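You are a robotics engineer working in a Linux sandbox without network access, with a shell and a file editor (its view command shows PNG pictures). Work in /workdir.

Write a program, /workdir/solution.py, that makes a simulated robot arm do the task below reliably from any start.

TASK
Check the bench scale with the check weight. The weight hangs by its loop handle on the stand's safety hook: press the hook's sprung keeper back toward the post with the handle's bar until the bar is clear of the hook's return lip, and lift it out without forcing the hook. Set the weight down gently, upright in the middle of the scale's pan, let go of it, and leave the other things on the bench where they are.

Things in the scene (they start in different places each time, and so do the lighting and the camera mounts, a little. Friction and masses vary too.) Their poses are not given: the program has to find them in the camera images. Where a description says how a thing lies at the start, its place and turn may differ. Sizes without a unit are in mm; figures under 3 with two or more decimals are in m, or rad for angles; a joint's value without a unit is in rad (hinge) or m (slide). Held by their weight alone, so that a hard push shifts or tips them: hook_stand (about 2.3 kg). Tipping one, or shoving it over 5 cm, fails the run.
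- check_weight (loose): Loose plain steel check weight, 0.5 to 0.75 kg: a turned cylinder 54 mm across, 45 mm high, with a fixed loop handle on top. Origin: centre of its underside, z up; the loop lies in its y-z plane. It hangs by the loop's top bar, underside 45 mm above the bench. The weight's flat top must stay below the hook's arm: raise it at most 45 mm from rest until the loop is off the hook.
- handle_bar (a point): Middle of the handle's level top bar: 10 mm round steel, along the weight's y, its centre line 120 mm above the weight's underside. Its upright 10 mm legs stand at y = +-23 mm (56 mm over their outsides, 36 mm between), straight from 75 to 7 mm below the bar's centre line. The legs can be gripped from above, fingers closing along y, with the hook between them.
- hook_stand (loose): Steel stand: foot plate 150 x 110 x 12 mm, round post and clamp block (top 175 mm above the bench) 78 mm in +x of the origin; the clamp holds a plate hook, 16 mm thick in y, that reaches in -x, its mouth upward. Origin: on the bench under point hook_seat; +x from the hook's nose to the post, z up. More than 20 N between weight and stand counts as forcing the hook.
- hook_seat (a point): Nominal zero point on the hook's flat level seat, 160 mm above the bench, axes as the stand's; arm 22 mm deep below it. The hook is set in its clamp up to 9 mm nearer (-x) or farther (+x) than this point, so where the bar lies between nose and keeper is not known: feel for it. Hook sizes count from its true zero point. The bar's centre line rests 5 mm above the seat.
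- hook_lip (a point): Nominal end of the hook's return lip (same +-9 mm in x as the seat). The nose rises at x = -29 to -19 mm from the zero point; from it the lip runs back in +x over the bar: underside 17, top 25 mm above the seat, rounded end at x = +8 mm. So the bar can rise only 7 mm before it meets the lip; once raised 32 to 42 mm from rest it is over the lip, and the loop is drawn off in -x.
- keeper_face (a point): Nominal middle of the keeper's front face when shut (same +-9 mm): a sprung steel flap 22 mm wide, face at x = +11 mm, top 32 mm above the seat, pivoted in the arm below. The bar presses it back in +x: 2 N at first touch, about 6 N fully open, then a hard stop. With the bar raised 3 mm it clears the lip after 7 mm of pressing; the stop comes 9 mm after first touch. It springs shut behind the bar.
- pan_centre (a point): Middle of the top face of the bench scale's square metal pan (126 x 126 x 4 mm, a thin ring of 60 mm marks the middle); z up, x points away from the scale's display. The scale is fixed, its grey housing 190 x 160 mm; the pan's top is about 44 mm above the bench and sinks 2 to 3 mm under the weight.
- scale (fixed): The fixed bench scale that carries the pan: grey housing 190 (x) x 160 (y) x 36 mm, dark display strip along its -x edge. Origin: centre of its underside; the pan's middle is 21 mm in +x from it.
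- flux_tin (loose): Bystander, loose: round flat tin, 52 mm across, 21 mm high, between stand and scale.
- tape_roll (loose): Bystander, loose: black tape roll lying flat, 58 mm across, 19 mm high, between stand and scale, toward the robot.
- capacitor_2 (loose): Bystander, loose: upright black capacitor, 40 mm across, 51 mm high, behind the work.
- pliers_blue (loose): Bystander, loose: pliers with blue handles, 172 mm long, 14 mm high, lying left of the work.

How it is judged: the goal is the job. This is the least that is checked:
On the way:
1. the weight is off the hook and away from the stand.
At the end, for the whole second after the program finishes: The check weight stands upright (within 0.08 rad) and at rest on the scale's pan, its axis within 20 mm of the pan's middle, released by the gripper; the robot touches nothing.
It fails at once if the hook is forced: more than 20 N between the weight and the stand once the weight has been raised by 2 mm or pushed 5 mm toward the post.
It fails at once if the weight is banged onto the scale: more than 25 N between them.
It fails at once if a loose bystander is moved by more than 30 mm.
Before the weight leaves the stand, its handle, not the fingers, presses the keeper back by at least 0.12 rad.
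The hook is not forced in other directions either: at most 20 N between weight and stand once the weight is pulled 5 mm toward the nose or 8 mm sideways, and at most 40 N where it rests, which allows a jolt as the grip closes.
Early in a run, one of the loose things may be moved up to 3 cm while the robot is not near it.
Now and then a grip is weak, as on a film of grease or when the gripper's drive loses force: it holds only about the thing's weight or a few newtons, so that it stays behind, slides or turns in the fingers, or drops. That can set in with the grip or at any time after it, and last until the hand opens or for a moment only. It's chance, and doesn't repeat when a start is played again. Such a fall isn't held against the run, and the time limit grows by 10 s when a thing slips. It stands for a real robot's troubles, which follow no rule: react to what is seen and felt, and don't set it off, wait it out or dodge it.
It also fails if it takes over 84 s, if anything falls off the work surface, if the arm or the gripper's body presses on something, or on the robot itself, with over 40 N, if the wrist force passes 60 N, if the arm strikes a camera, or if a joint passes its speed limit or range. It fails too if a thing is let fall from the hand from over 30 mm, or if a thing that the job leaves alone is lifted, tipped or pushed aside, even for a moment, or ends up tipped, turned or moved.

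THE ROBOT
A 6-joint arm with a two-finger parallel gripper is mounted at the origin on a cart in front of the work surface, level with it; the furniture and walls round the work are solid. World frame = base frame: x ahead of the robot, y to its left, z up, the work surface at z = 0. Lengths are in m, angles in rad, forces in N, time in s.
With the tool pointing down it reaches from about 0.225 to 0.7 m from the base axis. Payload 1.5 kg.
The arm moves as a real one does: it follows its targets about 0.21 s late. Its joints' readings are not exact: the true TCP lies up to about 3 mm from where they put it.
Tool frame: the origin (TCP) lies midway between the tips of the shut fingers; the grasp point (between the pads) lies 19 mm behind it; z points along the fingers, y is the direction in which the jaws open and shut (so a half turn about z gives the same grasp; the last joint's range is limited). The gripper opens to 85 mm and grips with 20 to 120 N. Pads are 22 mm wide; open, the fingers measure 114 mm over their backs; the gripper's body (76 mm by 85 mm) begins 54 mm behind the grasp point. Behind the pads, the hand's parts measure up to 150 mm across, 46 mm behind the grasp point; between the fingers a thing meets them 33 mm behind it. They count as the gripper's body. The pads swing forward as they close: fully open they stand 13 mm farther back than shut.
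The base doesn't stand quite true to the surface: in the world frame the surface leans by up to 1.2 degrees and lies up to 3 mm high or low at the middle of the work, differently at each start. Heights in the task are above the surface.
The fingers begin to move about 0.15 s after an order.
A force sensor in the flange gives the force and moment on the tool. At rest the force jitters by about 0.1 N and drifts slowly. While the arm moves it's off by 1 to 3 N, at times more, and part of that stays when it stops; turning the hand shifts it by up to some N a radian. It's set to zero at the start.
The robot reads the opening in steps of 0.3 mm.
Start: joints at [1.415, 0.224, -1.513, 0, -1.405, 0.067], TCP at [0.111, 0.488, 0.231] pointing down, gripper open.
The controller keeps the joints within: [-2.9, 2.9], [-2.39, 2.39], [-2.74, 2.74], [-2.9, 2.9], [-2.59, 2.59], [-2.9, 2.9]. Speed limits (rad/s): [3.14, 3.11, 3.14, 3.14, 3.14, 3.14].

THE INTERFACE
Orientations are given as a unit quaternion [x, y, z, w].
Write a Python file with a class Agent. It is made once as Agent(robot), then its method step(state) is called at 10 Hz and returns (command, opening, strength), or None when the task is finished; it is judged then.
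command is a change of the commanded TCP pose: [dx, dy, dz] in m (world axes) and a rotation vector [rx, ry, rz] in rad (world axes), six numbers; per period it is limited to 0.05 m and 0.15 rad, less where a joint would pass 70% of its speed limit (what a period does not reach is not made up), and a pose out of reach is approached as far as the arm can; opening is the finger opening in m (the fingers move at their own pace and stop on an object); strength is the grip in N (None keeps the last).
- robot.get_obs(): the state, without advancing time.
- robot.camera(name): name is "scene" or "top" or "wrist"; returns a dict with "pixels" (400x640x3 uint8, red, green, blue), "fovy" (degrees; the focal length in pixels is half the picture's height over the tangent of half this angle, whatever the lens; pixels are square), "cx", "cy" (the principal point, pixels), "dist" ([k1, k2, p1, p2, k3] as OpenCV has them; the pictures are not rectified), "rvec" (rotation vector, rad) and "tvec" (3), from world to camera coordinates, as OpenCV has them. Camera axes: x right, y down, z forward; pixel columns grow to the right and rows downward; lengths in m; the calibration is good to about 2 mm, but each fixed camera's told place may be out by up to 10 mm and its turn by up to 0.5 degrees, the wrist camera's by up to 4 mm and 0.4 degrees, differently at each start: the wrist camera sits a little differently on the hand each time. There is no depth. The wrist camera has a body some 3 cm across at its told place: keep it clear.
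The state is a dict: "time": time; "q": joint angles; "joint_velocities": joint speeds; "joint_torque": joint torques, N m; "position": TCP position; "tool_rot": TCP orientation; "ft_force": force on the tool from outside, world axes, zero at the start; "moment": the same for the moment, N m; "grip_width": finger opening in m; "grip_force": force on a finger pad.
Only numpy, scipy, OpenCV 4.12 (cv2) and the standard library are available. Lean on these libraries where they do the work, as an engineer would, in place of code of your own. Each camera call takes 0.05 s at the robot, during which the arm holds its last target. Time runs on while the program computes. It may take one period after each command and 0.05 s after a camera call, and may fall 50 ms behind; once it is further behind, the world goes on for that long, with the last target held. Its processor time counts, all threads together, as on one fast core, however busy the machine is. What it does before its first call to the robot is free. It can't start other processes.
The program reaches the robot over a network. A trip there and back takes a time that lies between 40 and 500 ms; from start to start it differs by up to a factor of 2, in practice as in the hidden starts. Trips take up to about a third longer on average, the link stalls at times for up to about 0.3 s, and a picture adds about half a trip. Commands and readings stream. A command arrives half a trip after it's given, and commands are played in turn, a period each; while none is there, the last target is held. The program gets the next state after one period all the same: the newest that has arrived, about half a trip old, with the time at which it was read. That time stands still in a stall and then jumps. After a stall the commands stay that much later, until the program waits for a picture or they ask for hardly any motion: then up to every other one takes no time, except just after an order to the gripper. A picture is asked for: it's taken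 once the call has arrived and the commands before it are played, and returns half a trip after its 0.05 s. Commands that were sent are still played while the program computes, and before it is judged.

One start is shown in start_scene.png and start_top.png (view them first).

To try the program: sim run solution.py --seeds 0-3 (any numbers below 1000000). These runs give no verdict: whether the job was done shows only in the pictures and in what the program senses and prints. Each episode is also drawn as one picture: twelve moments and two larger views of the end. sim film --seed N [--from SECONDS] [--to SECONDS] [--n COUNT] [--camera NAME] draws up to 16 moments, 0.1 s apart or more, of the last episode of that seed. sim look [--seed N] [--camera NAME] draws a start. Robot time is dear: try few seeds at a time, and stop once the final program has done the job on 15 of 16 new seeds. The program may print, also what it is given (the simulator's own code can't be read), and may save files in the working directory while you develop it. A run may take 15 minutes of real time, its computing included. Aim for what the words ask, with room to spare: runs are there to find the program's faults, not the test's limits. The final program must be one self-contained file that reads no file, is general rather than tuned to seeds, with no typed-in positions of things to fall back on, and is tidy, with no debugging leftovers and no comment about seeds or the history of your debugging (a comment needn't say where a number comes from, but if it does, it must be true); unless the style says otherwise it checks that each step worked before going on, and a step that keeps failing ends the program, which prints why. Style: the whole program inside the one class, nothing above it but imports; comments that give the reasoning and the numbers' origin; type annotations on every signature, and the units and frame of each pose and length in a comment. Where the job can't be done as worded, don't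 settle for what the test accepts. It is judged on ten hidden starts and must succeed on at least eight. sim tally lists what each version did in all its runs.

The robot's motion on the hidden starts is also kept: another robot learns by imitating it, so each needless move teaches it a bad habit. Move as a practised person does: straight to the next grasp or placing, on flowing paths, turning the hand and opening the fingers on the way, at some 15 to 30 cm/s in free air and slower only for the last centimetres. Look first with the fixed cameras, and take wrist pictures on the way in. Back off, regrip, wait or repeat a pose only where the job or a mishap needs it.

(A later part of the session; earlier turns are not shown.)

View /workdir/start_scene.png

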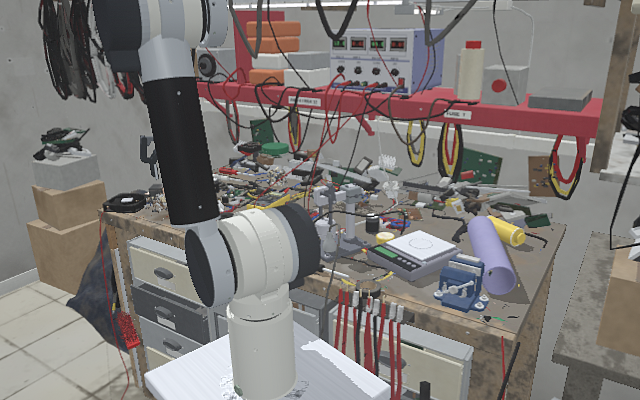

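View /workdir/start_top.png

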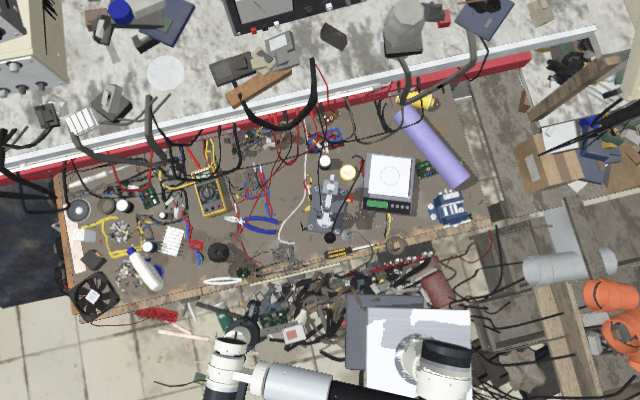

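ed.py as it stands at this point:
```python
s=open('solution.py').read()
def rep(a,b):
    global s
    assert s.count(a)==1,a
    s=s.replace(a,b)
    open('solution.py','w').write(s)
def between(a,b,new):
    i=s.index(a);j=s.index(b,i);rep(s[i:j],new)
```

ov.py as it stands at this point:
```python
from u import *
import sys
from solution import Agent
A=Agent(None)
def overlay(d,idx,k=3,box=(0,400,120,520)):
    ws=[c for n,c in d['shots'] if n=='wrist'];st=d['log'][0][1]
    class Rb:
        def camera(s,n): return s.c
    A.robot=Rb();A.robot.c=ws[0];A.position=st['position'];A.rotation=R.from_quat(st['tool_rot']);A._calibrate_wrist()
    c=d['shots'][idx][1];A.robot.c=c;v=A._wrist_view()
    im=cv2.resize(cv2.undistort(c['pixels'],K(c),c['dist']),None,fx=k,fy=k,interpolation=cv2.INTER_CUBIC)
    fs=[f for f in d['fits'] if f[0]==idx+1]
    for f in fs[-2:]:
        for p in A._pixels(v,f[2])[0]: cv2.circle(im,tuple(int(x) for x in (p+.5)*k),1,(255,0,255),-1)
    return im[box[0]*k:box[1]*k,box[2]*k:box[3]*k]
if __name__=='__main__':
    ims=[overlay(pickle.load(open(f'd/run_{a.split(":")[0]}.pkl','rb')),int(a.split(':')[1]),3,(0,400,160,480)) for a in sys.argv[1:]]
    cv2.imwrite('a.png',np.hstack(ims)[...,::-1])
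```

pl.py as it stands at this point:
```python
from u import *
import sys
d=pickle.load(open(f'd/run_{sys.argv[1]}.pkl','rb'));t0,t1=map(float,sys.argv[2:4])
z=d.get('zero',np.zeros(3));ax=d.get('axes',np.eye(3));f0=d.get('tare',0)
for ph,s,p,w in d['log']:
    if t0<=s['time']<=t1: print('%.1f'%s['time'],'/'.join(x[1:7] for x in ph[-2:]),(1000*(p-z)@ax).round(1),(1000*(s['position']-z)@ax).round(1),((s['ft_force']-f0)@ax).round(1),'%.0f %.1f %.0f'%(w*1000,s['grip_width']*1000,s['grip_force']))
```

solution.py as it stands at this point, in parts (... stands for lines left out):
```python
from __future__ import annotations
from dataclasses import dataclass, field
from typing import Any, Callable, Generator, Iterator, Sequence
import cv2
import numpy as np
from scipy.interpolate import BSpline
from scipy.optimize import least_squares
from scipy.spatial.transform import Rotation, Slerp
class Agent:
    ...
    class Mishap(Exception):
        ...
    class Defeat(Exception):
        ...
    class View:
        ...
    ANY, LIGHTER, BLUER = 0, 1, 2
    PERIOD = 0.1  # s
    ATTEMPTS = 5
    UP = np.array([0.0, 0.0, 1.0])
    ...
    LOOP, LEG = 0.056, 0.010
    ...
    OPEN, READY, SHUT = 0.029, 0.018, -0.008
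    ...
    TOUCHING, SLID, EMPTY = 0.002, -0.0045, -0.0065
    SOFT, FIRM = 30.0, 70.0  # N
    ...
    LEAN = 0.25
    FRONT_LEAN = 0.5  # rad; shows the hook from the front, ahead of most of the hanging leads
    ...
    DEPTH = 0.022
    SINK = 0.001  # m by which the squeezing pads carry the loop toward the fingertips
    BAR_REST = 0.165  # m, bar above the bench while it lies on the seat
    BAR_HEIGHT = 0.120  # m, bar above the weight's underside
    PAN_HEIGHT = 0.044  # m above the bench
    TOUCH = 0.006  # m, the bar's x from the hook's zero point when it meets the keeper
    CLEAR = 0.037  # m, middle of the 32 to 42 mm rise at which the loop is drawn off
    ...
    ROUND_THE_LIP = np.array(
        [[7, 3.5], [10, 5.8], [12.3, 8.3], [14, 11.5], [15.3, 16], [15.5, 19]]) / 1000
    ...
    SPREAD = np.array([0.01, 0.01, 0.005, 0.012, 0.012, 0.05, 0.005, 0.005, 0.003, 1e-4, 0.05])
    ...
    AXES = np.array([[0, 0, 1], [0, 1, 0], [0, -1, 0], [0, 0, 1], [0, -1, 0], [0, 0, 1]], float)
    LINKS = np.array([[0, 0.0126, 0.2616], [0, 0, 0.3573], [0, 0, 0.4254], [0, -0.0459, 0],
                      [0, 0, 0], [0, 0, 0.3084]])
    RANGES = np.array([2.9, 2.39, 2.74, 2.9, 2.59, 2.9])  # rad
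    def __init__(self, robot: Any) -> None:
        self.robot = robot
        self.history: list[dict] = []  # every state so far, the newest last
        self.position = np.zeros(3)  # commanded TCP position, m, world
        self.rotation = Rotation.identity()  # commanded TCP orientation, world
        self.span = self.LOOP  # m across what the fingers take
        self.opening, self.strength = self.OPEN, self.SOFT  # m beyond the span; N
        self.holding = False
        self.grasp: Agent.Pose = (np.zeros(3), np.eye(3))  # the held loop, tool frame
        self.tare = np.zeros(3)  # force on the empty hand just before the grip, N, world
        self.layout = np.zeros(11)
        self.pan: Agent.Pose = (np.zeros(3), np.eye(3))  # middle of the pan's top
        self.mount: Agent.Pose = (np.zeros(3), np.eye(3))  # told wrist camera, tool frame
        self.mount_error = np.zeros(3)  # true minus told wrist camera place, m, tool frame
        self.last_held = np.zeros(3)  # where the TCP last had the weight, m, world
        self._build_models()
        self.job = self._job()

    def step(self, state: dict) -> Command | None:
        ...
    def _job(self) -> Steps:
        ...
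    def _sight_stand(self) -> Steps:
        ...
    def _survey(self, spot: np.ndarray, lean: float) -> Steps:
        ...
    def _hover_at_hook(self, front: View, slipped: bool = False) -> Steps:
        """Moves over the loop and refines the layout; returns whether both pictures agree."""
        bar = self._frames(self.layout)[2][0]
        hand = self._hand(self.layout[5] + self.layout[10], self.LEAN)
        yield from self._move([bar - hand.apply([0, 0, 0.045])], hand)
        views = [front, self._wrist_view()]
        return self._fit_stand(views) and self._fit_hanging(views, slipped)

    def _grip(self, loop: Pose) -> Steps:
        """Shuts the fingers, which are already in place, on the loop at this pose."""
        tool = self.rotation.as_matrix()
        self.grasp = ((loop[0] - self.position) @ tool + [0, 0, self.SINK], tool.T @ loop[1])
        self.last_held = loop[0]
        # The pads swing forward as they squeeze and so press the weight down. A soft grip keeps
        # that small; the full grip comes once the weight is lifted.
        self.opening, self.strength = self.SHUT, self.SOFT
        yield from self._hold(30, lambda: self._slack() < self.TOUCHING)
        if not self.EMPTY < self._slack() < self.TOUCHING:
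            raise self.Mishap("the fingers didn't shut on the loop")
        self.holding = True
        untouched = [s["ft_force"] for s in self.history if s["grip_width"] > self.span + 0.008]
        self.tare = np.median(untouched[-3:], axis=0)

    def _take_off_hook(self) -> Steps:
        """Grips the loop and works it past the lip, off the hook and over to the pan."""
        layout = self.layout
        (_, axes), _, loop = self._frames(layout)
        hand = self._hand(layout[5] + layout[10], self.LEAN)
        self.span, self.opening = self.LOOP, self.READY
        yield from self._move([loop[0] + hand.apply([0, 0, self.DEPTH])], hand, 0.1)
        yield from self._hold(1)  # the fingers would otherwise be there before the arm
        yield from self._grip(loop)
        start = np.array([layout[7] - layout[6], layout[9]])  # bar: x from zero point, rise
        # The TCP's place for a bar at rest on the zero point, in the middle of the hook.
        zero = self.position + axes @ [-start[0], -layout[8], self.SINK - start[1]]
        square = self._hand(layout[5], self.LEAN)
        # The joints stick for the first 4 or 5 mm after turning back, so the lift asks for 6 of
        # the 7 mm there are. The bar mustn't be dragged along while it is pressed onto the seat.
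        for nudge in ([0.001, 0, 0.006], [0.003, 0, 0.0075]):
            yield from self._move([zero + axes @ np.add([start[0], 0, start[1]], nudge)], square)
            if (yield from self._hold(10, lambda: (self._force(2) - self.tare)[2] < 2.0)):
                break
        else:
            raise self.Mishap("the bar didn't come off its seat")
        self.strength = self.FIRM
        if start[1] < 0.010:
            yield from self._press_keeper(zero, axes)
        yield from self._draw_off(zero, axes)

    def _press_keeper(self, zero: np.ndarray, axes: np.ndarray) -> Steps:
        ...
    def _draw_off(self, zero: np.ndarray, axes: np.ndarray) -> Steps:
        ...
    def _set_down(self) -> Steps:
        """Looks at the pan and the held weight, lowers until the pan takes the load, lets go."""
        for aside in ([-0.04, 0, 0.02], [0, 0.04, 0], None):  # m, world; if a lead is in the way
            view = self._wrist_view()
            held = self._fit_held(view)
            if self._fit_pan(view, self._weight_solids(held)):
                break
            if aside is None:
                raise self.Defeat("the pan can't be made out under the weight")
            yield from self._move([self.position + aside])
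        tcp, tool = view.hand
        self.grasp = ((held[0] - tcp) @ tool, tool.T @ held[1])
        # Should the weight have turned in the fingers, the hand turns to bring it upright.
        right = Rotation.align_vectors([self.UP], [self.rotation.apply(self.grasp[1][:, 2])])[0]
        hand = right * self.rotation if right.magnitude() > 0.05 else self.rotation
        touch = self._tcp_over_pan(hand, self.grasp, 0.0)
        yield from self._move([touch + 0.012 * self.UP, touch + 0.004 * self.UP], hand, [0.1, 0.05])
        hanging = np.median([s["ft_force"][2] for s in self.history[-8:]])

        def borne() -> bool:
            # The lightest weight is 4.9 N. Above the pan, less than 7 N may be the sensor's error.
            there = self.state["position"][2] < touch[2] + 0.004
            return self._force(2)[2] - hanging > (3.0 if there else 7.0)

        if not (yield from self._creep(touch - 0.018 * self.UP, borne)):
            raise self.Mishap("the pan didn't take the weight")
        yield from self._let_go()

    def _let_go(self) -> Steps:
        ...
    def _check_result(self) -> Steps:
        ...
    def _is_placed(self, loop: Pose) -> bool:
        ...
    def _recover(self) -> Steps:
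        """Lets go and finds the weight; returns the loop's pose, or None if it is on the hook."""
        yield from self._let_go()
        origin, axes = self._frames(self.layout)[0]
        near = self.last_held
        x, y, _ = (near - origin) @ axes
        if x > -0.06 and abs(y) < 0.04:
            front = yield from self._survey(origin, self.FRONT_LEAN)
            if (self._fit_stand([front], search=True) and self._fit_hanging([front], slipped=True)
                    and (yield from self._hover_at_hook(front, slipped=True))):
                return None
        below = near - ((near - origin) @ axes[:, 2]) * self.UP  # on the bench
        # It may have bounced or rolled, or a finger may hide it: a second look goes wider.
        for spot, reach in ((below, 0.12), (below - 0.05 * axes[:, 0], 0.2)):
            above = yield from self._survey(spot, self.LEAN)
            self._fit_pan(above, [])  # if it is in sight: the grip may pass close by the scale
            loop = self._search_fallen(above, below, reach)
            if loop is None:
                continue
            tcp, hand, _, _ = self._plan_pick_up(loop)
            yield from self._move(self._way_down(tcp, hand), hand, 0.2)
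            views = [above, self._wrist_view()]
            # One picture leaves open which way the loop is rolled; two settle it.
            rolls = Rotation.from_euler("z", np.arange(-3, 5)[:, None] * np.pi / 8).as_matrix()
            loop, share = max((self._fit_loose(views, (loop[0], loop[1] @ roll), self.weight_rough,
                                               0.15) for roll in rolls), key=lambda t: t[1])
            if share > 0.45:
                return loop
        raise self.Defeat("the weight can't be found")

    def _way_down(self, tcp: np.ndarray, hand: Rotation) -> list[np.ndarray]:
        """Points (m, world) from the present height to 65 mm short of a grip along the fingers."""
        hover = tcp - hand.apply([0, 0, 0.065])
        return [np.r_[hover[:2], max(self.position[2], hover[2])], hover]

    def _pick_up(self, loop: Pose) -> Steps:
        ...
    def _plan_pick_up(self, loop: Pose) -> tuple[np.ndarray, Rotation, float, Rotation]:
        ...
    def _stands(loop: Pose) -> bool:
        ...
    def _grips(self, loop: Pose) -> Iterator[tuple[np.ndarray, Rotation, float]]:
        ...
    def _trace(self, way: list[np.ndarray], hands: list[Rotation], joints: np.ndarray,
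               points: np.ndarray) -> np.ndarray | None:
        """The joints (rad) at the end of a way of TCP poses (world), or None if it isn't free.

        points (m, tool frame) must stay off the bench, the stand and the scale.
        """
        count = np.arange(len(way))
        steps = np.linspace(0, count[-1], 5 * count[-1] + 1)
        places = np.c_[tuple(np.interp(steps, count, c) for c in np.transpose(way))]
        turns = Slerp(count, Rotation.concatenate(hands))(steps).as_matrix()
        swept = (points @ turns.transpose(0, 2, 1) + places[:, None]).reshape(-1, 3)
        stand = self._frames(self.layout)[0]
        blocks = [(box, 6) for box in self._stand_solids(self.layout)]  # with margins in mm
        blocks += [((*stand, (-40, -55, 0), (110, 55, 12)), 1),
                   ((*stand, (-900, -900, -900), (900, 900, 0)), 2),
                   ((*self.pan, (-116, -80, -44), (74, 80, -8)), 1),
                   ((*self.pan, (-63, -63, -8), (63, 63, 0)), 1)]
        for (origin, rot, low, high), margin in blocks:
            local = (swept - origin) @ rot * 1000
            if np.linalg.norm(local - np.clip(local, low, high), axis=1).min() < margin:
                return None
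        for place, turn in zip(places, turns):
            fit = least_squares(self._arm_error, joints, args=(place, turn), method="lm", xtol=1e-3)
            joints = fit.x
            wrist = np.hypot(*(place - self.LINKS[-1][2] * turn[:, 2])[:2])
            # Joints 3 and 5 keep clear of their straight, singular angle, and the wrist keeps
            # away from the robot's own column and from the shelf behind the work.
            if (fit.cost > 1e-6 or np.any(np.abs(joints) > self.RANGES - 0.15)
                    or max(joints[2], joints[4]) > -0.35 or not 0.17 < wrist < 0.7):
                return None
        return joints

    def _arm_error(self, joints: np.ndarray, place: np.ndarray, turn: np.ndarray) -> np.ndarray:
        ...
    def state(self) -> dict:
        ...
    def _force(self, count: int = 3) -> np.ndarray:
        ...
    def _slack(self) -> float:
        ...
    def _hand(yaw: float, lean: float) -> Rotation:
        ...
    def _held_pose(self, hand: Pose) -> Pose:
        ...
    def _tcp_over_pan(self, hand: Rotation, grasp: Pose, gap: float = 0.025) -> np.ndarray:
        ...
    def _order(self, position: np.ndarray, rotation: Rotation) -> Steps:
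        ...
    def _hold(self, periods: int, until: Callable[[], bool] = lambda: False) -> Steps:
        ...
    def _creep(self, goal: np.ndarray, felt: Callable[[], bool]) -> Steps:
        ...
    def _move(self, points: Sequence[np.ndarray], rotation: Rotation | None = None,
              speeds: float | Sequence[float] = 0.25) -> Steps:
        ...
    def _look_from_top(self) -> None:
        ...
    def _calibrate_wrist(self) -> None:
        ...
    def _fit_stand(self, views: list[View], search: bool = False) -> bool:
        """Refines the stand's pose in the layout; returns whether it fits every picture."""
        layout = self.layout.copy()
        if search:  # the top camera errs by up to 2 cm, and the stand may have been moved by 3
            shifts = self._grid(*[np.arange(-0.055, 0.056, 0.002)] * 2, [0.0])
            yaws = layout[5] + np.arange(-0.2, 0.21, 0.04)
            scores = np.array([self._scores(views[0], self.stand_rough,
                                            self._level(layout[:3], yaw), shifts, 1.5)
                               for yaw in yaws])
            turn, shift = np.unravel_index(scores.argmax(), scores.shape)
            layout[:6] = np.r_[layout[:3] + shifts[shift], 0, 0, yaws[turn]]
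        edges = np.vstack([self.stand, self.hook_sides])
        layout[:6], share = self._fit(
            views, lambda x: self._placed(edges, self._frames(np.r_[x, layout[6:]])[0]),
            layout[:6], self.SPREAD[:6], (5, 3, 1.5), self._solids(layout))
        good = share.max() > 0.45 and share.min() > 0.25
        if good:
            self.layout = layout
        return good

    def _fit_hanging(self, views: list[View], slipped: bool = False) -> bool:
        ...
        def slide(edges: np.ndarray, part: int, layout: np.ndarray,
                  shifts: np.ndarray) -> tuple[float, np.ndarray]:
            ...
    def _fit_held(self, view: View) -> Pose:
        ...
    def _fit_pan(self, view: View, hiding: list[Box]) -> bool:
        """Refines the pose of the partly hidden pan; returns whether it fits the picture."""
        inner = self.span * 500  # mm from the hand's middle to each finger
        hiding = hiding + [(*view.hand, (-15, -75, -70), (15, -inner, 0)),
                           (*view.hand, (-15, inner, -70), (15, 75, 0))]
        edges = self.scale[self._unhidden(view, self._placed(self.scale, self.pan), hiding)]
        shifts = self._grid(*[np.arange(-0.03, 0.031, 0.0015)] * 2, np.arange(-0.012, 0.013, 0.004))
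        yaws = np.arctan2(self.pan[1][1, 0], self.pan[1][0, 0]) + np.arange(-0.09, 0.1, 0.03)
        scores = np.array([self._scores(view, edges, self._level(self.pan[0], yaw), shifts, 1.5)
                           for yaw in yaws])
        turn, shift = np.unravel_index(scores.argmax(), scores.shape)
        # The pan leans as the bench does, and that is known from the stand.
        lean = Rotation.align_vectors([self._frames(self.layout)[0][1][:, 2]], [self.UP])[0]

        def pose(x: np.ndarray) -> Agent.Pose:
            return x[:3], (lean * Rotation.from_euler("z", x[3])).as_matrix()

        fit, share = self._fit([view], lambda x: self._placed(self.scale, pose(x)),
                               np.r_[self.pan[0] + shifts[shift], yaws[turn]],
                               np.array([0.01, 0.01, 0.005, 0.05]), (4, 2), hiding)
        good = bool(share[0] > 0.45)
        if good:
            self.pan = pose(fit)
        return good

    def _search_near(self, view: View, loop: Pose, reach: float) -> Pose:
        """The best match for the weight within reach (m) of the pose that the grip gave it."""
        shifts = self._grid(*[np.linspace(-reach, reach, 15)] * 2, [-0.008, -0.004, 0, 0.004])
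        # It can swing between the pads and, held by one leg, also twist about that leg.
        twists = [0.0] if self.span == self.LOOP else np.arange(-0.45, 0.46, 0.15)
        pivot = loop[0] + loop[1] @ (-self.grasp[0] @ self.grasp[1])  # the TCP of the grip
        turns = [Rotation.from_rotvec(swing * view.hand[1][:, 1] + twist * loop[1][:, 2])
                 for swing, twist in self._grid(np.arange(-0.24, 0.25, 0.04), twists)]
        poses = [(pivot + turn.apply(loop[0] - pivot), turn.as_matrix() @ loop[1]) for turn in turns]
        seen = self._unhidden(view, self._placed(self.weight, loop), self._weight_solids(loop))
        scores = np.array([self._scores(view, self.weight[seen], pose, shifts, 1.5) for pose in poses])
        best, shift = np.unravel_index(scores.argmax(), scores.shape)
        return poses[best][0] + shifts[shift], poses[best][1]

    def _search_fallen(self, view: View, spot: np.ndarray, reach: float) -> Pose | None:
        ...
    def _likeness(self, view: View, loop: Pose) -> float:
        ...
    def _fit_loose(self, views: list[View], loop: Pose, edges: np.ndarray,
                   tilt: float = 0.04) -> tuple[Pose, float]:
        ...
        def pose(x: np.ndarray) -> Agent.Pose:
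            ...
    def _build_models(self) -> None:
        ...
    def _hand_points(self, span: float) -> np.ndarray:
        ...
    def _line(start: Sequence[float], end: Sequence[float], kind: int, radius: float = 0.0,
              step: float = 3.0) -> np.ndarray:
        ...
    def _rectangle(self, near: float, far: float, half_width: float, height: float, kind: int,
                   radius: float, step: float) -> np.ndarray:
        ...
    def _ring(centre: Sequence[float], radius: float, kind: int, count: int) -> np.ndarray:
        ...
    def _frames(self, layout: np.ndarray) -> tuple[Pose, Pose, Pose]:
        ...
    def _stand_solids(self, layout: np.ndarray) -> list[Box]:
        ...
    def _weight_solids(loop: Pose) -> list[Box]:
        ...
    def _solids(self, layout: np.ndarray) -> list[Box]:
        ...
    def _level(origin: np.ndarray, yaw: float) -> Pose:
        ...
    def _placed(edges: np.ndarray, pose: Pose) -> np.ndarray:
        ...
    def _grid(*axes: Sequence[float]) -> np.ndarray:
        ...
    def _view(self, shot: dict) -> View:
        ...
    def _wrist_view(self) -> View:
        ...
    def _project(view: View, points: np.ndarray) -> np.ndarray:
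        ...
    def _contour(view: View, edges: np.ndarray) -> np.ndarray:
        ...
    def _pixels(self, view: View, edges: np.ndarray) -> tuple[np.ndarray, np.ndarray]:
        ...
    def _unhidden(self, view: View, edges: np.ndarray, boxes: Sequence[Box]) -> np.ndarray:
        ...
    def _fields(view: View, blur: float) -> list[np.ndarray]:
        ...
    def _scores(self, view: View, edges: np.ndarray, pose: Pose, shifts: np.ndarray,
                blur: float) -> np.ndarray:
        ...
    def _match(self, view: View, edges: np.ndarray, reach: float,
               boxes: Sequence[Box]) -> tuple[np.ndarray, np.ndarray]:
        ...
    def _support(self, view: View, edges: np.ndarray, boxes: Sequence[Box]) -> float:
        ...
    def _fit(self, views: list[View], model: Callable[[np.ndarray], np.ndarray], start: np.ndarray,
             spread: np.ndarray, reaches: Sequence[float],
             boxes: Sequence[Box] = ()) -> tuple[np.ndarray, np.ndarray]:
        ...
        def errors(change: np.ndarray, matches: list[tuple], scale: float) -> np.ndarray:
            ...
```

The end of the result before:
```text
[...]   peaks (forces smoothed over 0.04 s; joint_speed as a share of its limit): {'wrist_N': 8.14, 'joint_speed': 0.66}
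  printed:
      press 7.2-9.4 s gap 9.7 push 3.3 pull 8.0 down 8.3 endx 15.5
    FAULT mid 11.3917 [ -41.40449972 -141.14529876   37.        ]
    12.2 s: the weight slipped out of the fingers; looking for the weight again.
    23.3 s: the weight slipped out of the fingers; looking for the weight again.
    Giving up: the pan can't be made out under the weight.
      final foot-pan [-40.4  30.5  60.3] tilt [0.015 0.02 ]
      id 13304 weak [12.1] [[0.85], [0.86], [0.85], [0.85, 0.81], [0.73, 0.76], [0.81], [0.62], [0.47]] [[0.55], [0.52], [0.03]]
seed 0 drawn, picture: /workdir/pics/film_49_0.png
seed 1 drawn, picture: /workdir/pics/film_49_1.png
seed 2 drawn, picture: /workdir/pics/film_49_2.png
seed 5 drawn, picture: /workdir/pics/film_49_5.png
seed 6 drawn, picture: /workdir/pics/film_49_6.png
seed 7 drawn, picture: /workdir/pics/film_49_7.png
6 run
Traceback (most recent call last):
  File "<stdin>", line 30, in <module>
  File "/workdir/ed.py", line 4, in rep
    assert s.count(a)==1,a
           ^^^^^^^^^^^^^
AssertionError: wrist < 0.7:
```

```bash
cd /workdir; mkdir -p d/f3; cp d/run_* d/f3/; python3 - <<'E' && python3 -c "import solution; solution.Agent(None)"
from ed import rep,between
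import ed
rep("wrist < 0.7)","wrist < 0.6)")
rep("away from the robot's own column and from the shelf behind the work.","away from the robot's own column and from the shelf, 0.7 m from the base axis.")
between("        bar = self._frames(self.layout)[2][0]\n        hand","        yield from self._move([bar - hand",'''        bar, hand = self._frames(self.layout)[2][0], self._hand_at_hook()
''')
rep('''    def _grip(self''','''    def _hand_at_hook(self) -> Rotation:
        """The hand's turn for the hanging loop; beyond 0.6 rad a pad would meet the keeper."""
        return self._hand(self.layout[5] + np.clip(self.layout[10], -0.6, 0.6), self.LEAN)

    def _grip(self''')
between("        layout = self.layout\n        (_, axes), _, loop","        # The joints stick",'''        layout, hand = self.layout, self._hand_at_hook()
        _, (hook, axes), loop = self._frames(layout)
        # What the hand doesn't follow of a twist makes the 46 mm between the legs' axes look less.
        self.span = self.LEG + 0.046 * abs(hand.apply([0, 1, 0]) @ loop[1][:, 1])
        self.opening = self.READY
        yield from self._move([loop[0] + hand.apply([0, 0, self.DEPTH])], hand, 0.1)
        yield from self._hold(1)  # the fingers would otherwise be there before the arm
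        yield from self._grip(loop)
        start = np.array([layout[7] - layout[6], layout[9]])  # the bar's x and rise, m, hook frame
        # The lift also sets the bar square to the hook and in its middle. zero is the TCP's
        # place for such a bar at rest on the hook's zero point.
        square = Rotation.from_euler("z", -layout[10]) * hand
        zero = hook + self.BAR_REST * axes[:, 2] - square.apply(self.grasp[0])
''')
rep("[0.0] if self.span == self.LOOP else np.arange(-0.45, 0.46, 0.15)","np.arange(-0.45, 0.46, 0.15) if self.span == self.LEG else [0.0]")
between("            loop = self._search_fallen(above","        raise self.Defeat(\"the weight can't be found",'''            loop = self._search_fallen(above, below, reach)
            loop = yield from self._close_in(above, loop)
            if loop is not None:
                return loop
''')
rep('''    def _way_down(self''','''    def _close_in(self, view: View, loop: Pose | None) -> Steps:
        """Approaches a weight seen in a view; returns its loop's pose once two pictures agree."""
        for _ in range(3):  # a toppled weight may still be rolling
            if loop is None:
                break
            tcp, hand, _, _ = self._plan_pick_up(loop)
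            yield from self._move(self._way_down(tcp, hand), hand, 0.2)
            close = self._wrist_view()
            body = loop[0] - 0.097 * loop[1][:, 2]
            again = self._search_fallen(close, self._on_bench(body), 0.06)
            # One picture leaves open which way the loop is rolled; two settle it.
            fit, share = max((self._fit_loose([view, close], guess, self.weight_rough, 0.15)
                              for guess in (loop, again) if guess is not None), key=lambda t: t[1])
            if share > 0.5:
                return fit
            view, loop = close, again
        return None

    def _on_bench(self, point: np.ndarray) -> np.ndarray:
        """The place on the bench below a point (m, world)."""
        origin, axes = self._frames(self.layout)[0]
        return point - ((point - origin) @ axes[:, 2]) * self.UP

    def _way_down(self''')
rep('''        near = self.last_held
        x, y, _ = (near - origin) @ axes''','''        x, y, _ = (self.last_held - origin) @ axes''')
rep("below = near - ((near - origin) @ axes[:, 2]) * self.UP  # on the bench","below = self._on_bench(self.last_held)")
rep('''            if self._fit_pan(view, self._weight_solids(held)):
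''','''            # A toppled weight, held aslant, hides most of the pan, but that was measured before.
            if (self.pan_measured and self.span == self.LEG
                    or self._fit_pan(view, self._weight_solids(held)) or self.pan_measured):
''')
rep('''            self.pan = pose(fit)
''','''            self.pan, self.pan_measured = pose(fit), True
''')
rep('''        self.mount: Agent.Pose''','''        self.pan_measured = False  # whether the wrist camera has seen it
        self.mount: Agent.Pose''')
E
python3 - <<'E'
from ov import *
L=[('25147',4),('25147',5),('66172',4),('66172',5),('66172',6),('66172',7),('77839',5),('77839',6),('13304',4),('13304',5),('13304',6),('13304',7)]
ims=[overlay(pickle.load(open(f'd/f3/run_{a}.pkl','rb')),i,1,(0,400,0,640)) for a,i in L]
cv2.imwrite('a.png',np.vstack([np.hstack(ims[i*3:i*3+3]) for i in range(4)])[...,::-1])
E
python3 pl.py 77839 10.6 12.4; python3 pl.py 13304 20 24 | awk 'NR%2'
```

View /workdir/a.png

```text
10.6 draw_o/move [ -73.6 -106.4   37. ] [-77.7 -15.6  37.7] [-1.2  0.1 -6.6] -8 52.7 74
10.7 draw_o/move [ -60.8 -126.4   37. ] [-82.6 -29.9  38.2] [-0.8  0.8 -7.6] -8 52.7 74
10.8 draw_o/move [ -43.6 -143.7   37. ] [-84.1 -47.5  38.5] [-0.4 -0.7 -6.9] -8 52.7 74
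10.9 draw_o/move [ -24.7 -159.1   36.3] [-83.3 -66.8  38.5] [-2.3 -0.  -6.7] -8 52.7 74
11.0 draw_o/move [  -6.2 -174.1   34. ] [-78.6 -87.1  38.6] [-1.9 -0.2 -5.4] -8 52.7 74
11.1 draw_o/move [   9.2 -186.6   30.4] [ -70.  -107.4   38.4] [-0.3 -0.5 -7.1] -8 52.7 74
11.2 draw_o/move [  19.9 -195.4   26.8] [ -58.6 -127.    38.6] [-1.1 -0.7 -0.7] -8 59.7 0
11.3 draw_o/move [  26.3 -200.5   24. ] [ -41.3 -143.2   40.1] [-0.5 -0.  -0.1] -8 60.0 0
11.4 draw_o/move [  28.4 -202.2   23. ] [ -23.5 -158.6   39. ] [-0.2  0.4 -0.2] -8 60.0 0
11.5 let_go/hold [  28.4 -202.2   23. ] [  -7.  -172.6   36.3] [ 0.2 -0.4  0.5] 29 50.7 0
11.9 let_go/hold [  28.4 -202.2   23. ] [  26.  -200.1   24.6] [-0.4 -0.8 -0.6] 29 47.9 0
12.0 let_go/hold [  28.4 -202.2   23. ] [  27.3 -201.1   24.1] [-0.7  0.2 -0.3] 29 47.9 0
12.1 let_go/hold [  28.4 -202.2   23. ] [  27.9 -201.5   24. ] [-0.9 -0.5 -0.8] 29 47.9 0
12.2 let_go/hold [  28.4 -202.2   23. ] [  28.1 -201.7   23.9] [-0.7 -0.6 -0.7] 29 58.6 0
12.3 survey/move [  27.7 -202.2   25.5] [  28.3 -201.8   23.7] [-0.6 -0.8 -0.3] 29 72.9 0
20.0 pick_u/creep [  41.7 -102.6  -99.3] [  42.8 -102.5  -95.4] [ 1.6  0.6 -0.9] 18 28.1 0
20.2 pick_u/creep [  41.3 -102.7 -100.9] [  42.4 -102.7  -97.1] [ 2.1  1.2 -0.8] 18 28.1 0
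20.4 pick_u/creep [  41.1 -102.8 -102. ] [  42.3 -102.8  -98.1] [ 1.8  0.8 -1. ] 18 28.1 0
20.6 pick_u/creep [  40.7 -103.  -103.5] [  41.9 -103.   -99.6] [ 1.9  0.3 -0.8] 18 28.1 0
20.8 pick_u/creep [  40.4 -103.1 -104.7] [  41.7 -103.2 -100.9] [ 1.7  0.7 -0.3] 18 28.1 0
21.0 pick_u/creep [  40.1 -103.2 -106.1] [  41.  -102.7 -102.2] [ 1.5  0.9 -0.9] 18 28.1 0
21.2 pick_u/creep [  39.8 -103.3 -107.5] [  40.6 -102.8 -103.6] [ 1.5 -0.1 -0.4] 18 28.1 0
21.4 pick_u/creep [  39.5 -103.4 -108.7] [  40.3 -102.9 -104.8] [ 1.7  0.2 -0.4] 18 28.1 0
21.6 pick_u/creep [  39.2 -103.5 -110.1] [  40.  -103.  -106.2] [ 1.9  0.5 -1.1] 18 28.1 0
21.8 pick_u/creep [  38.8 -103.7 -111.4] [  39.7 -103.2 -107.5] [ 2.1  0.4 -1.2] 18 28.1 0
22.0 grip/hold [  38.8 -103.7 -111.7] [  39.2 -103.1 -108.9] [ 2.   0.7 -1. ] -8 28.1 0
22.2 grip/hold [  38.8 -103.7 -111.7] [  38.9 -103.2 -110.2] [ 1.7  1.  -1. ] -8 28.1 0
22.4 grip/hold [  38.8 -103.7 -111.7] [  38.7 -103.3 -111. ] [ 2.1  0.6 -1. ] -8 20.8 0
22.6 pick_u/move [  38.9 -103.6 -101.1] [  38.8 -103.3 -111. ] [2.6 0.5 0.1] -8 8.7 31
22.8 pick_u/move [  39.2 -103.4  -78.6] [  38.7 -103.3 -111. ] [ 2.   0.7 -0.7] -8 9.4 15
23.0 pick_u/move [  39.5 -103.2  -56. ] [  38.3 -103.6 -110.7] [ 2.7  1.3 -3.3] -8 9.4 13
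23.2 pick_u/move [  39.8 -103.   -33.5] [  36.6 -104.6  -93.4] [ 2.2  1.5 -1.7] -8 5.6 0
23.4 let_go/hold [  39.8 -103.   -33.5] [  39.  -102.8  -66.8] [ 1.6  1.  -2. ] 29 2.1 0
23.6 let_go/hold [  39.8 -103.   -33.5] [  39.5 -102.4  -44.1] [ 2.3  0.2 -1.2] 29 2.1 0
23.8 survey/move [  40.3 -102.8  -31.1] [  39.7 -102.3  -34.3] [ 1.9  0.8 -1.8] 29 23.9 0
```

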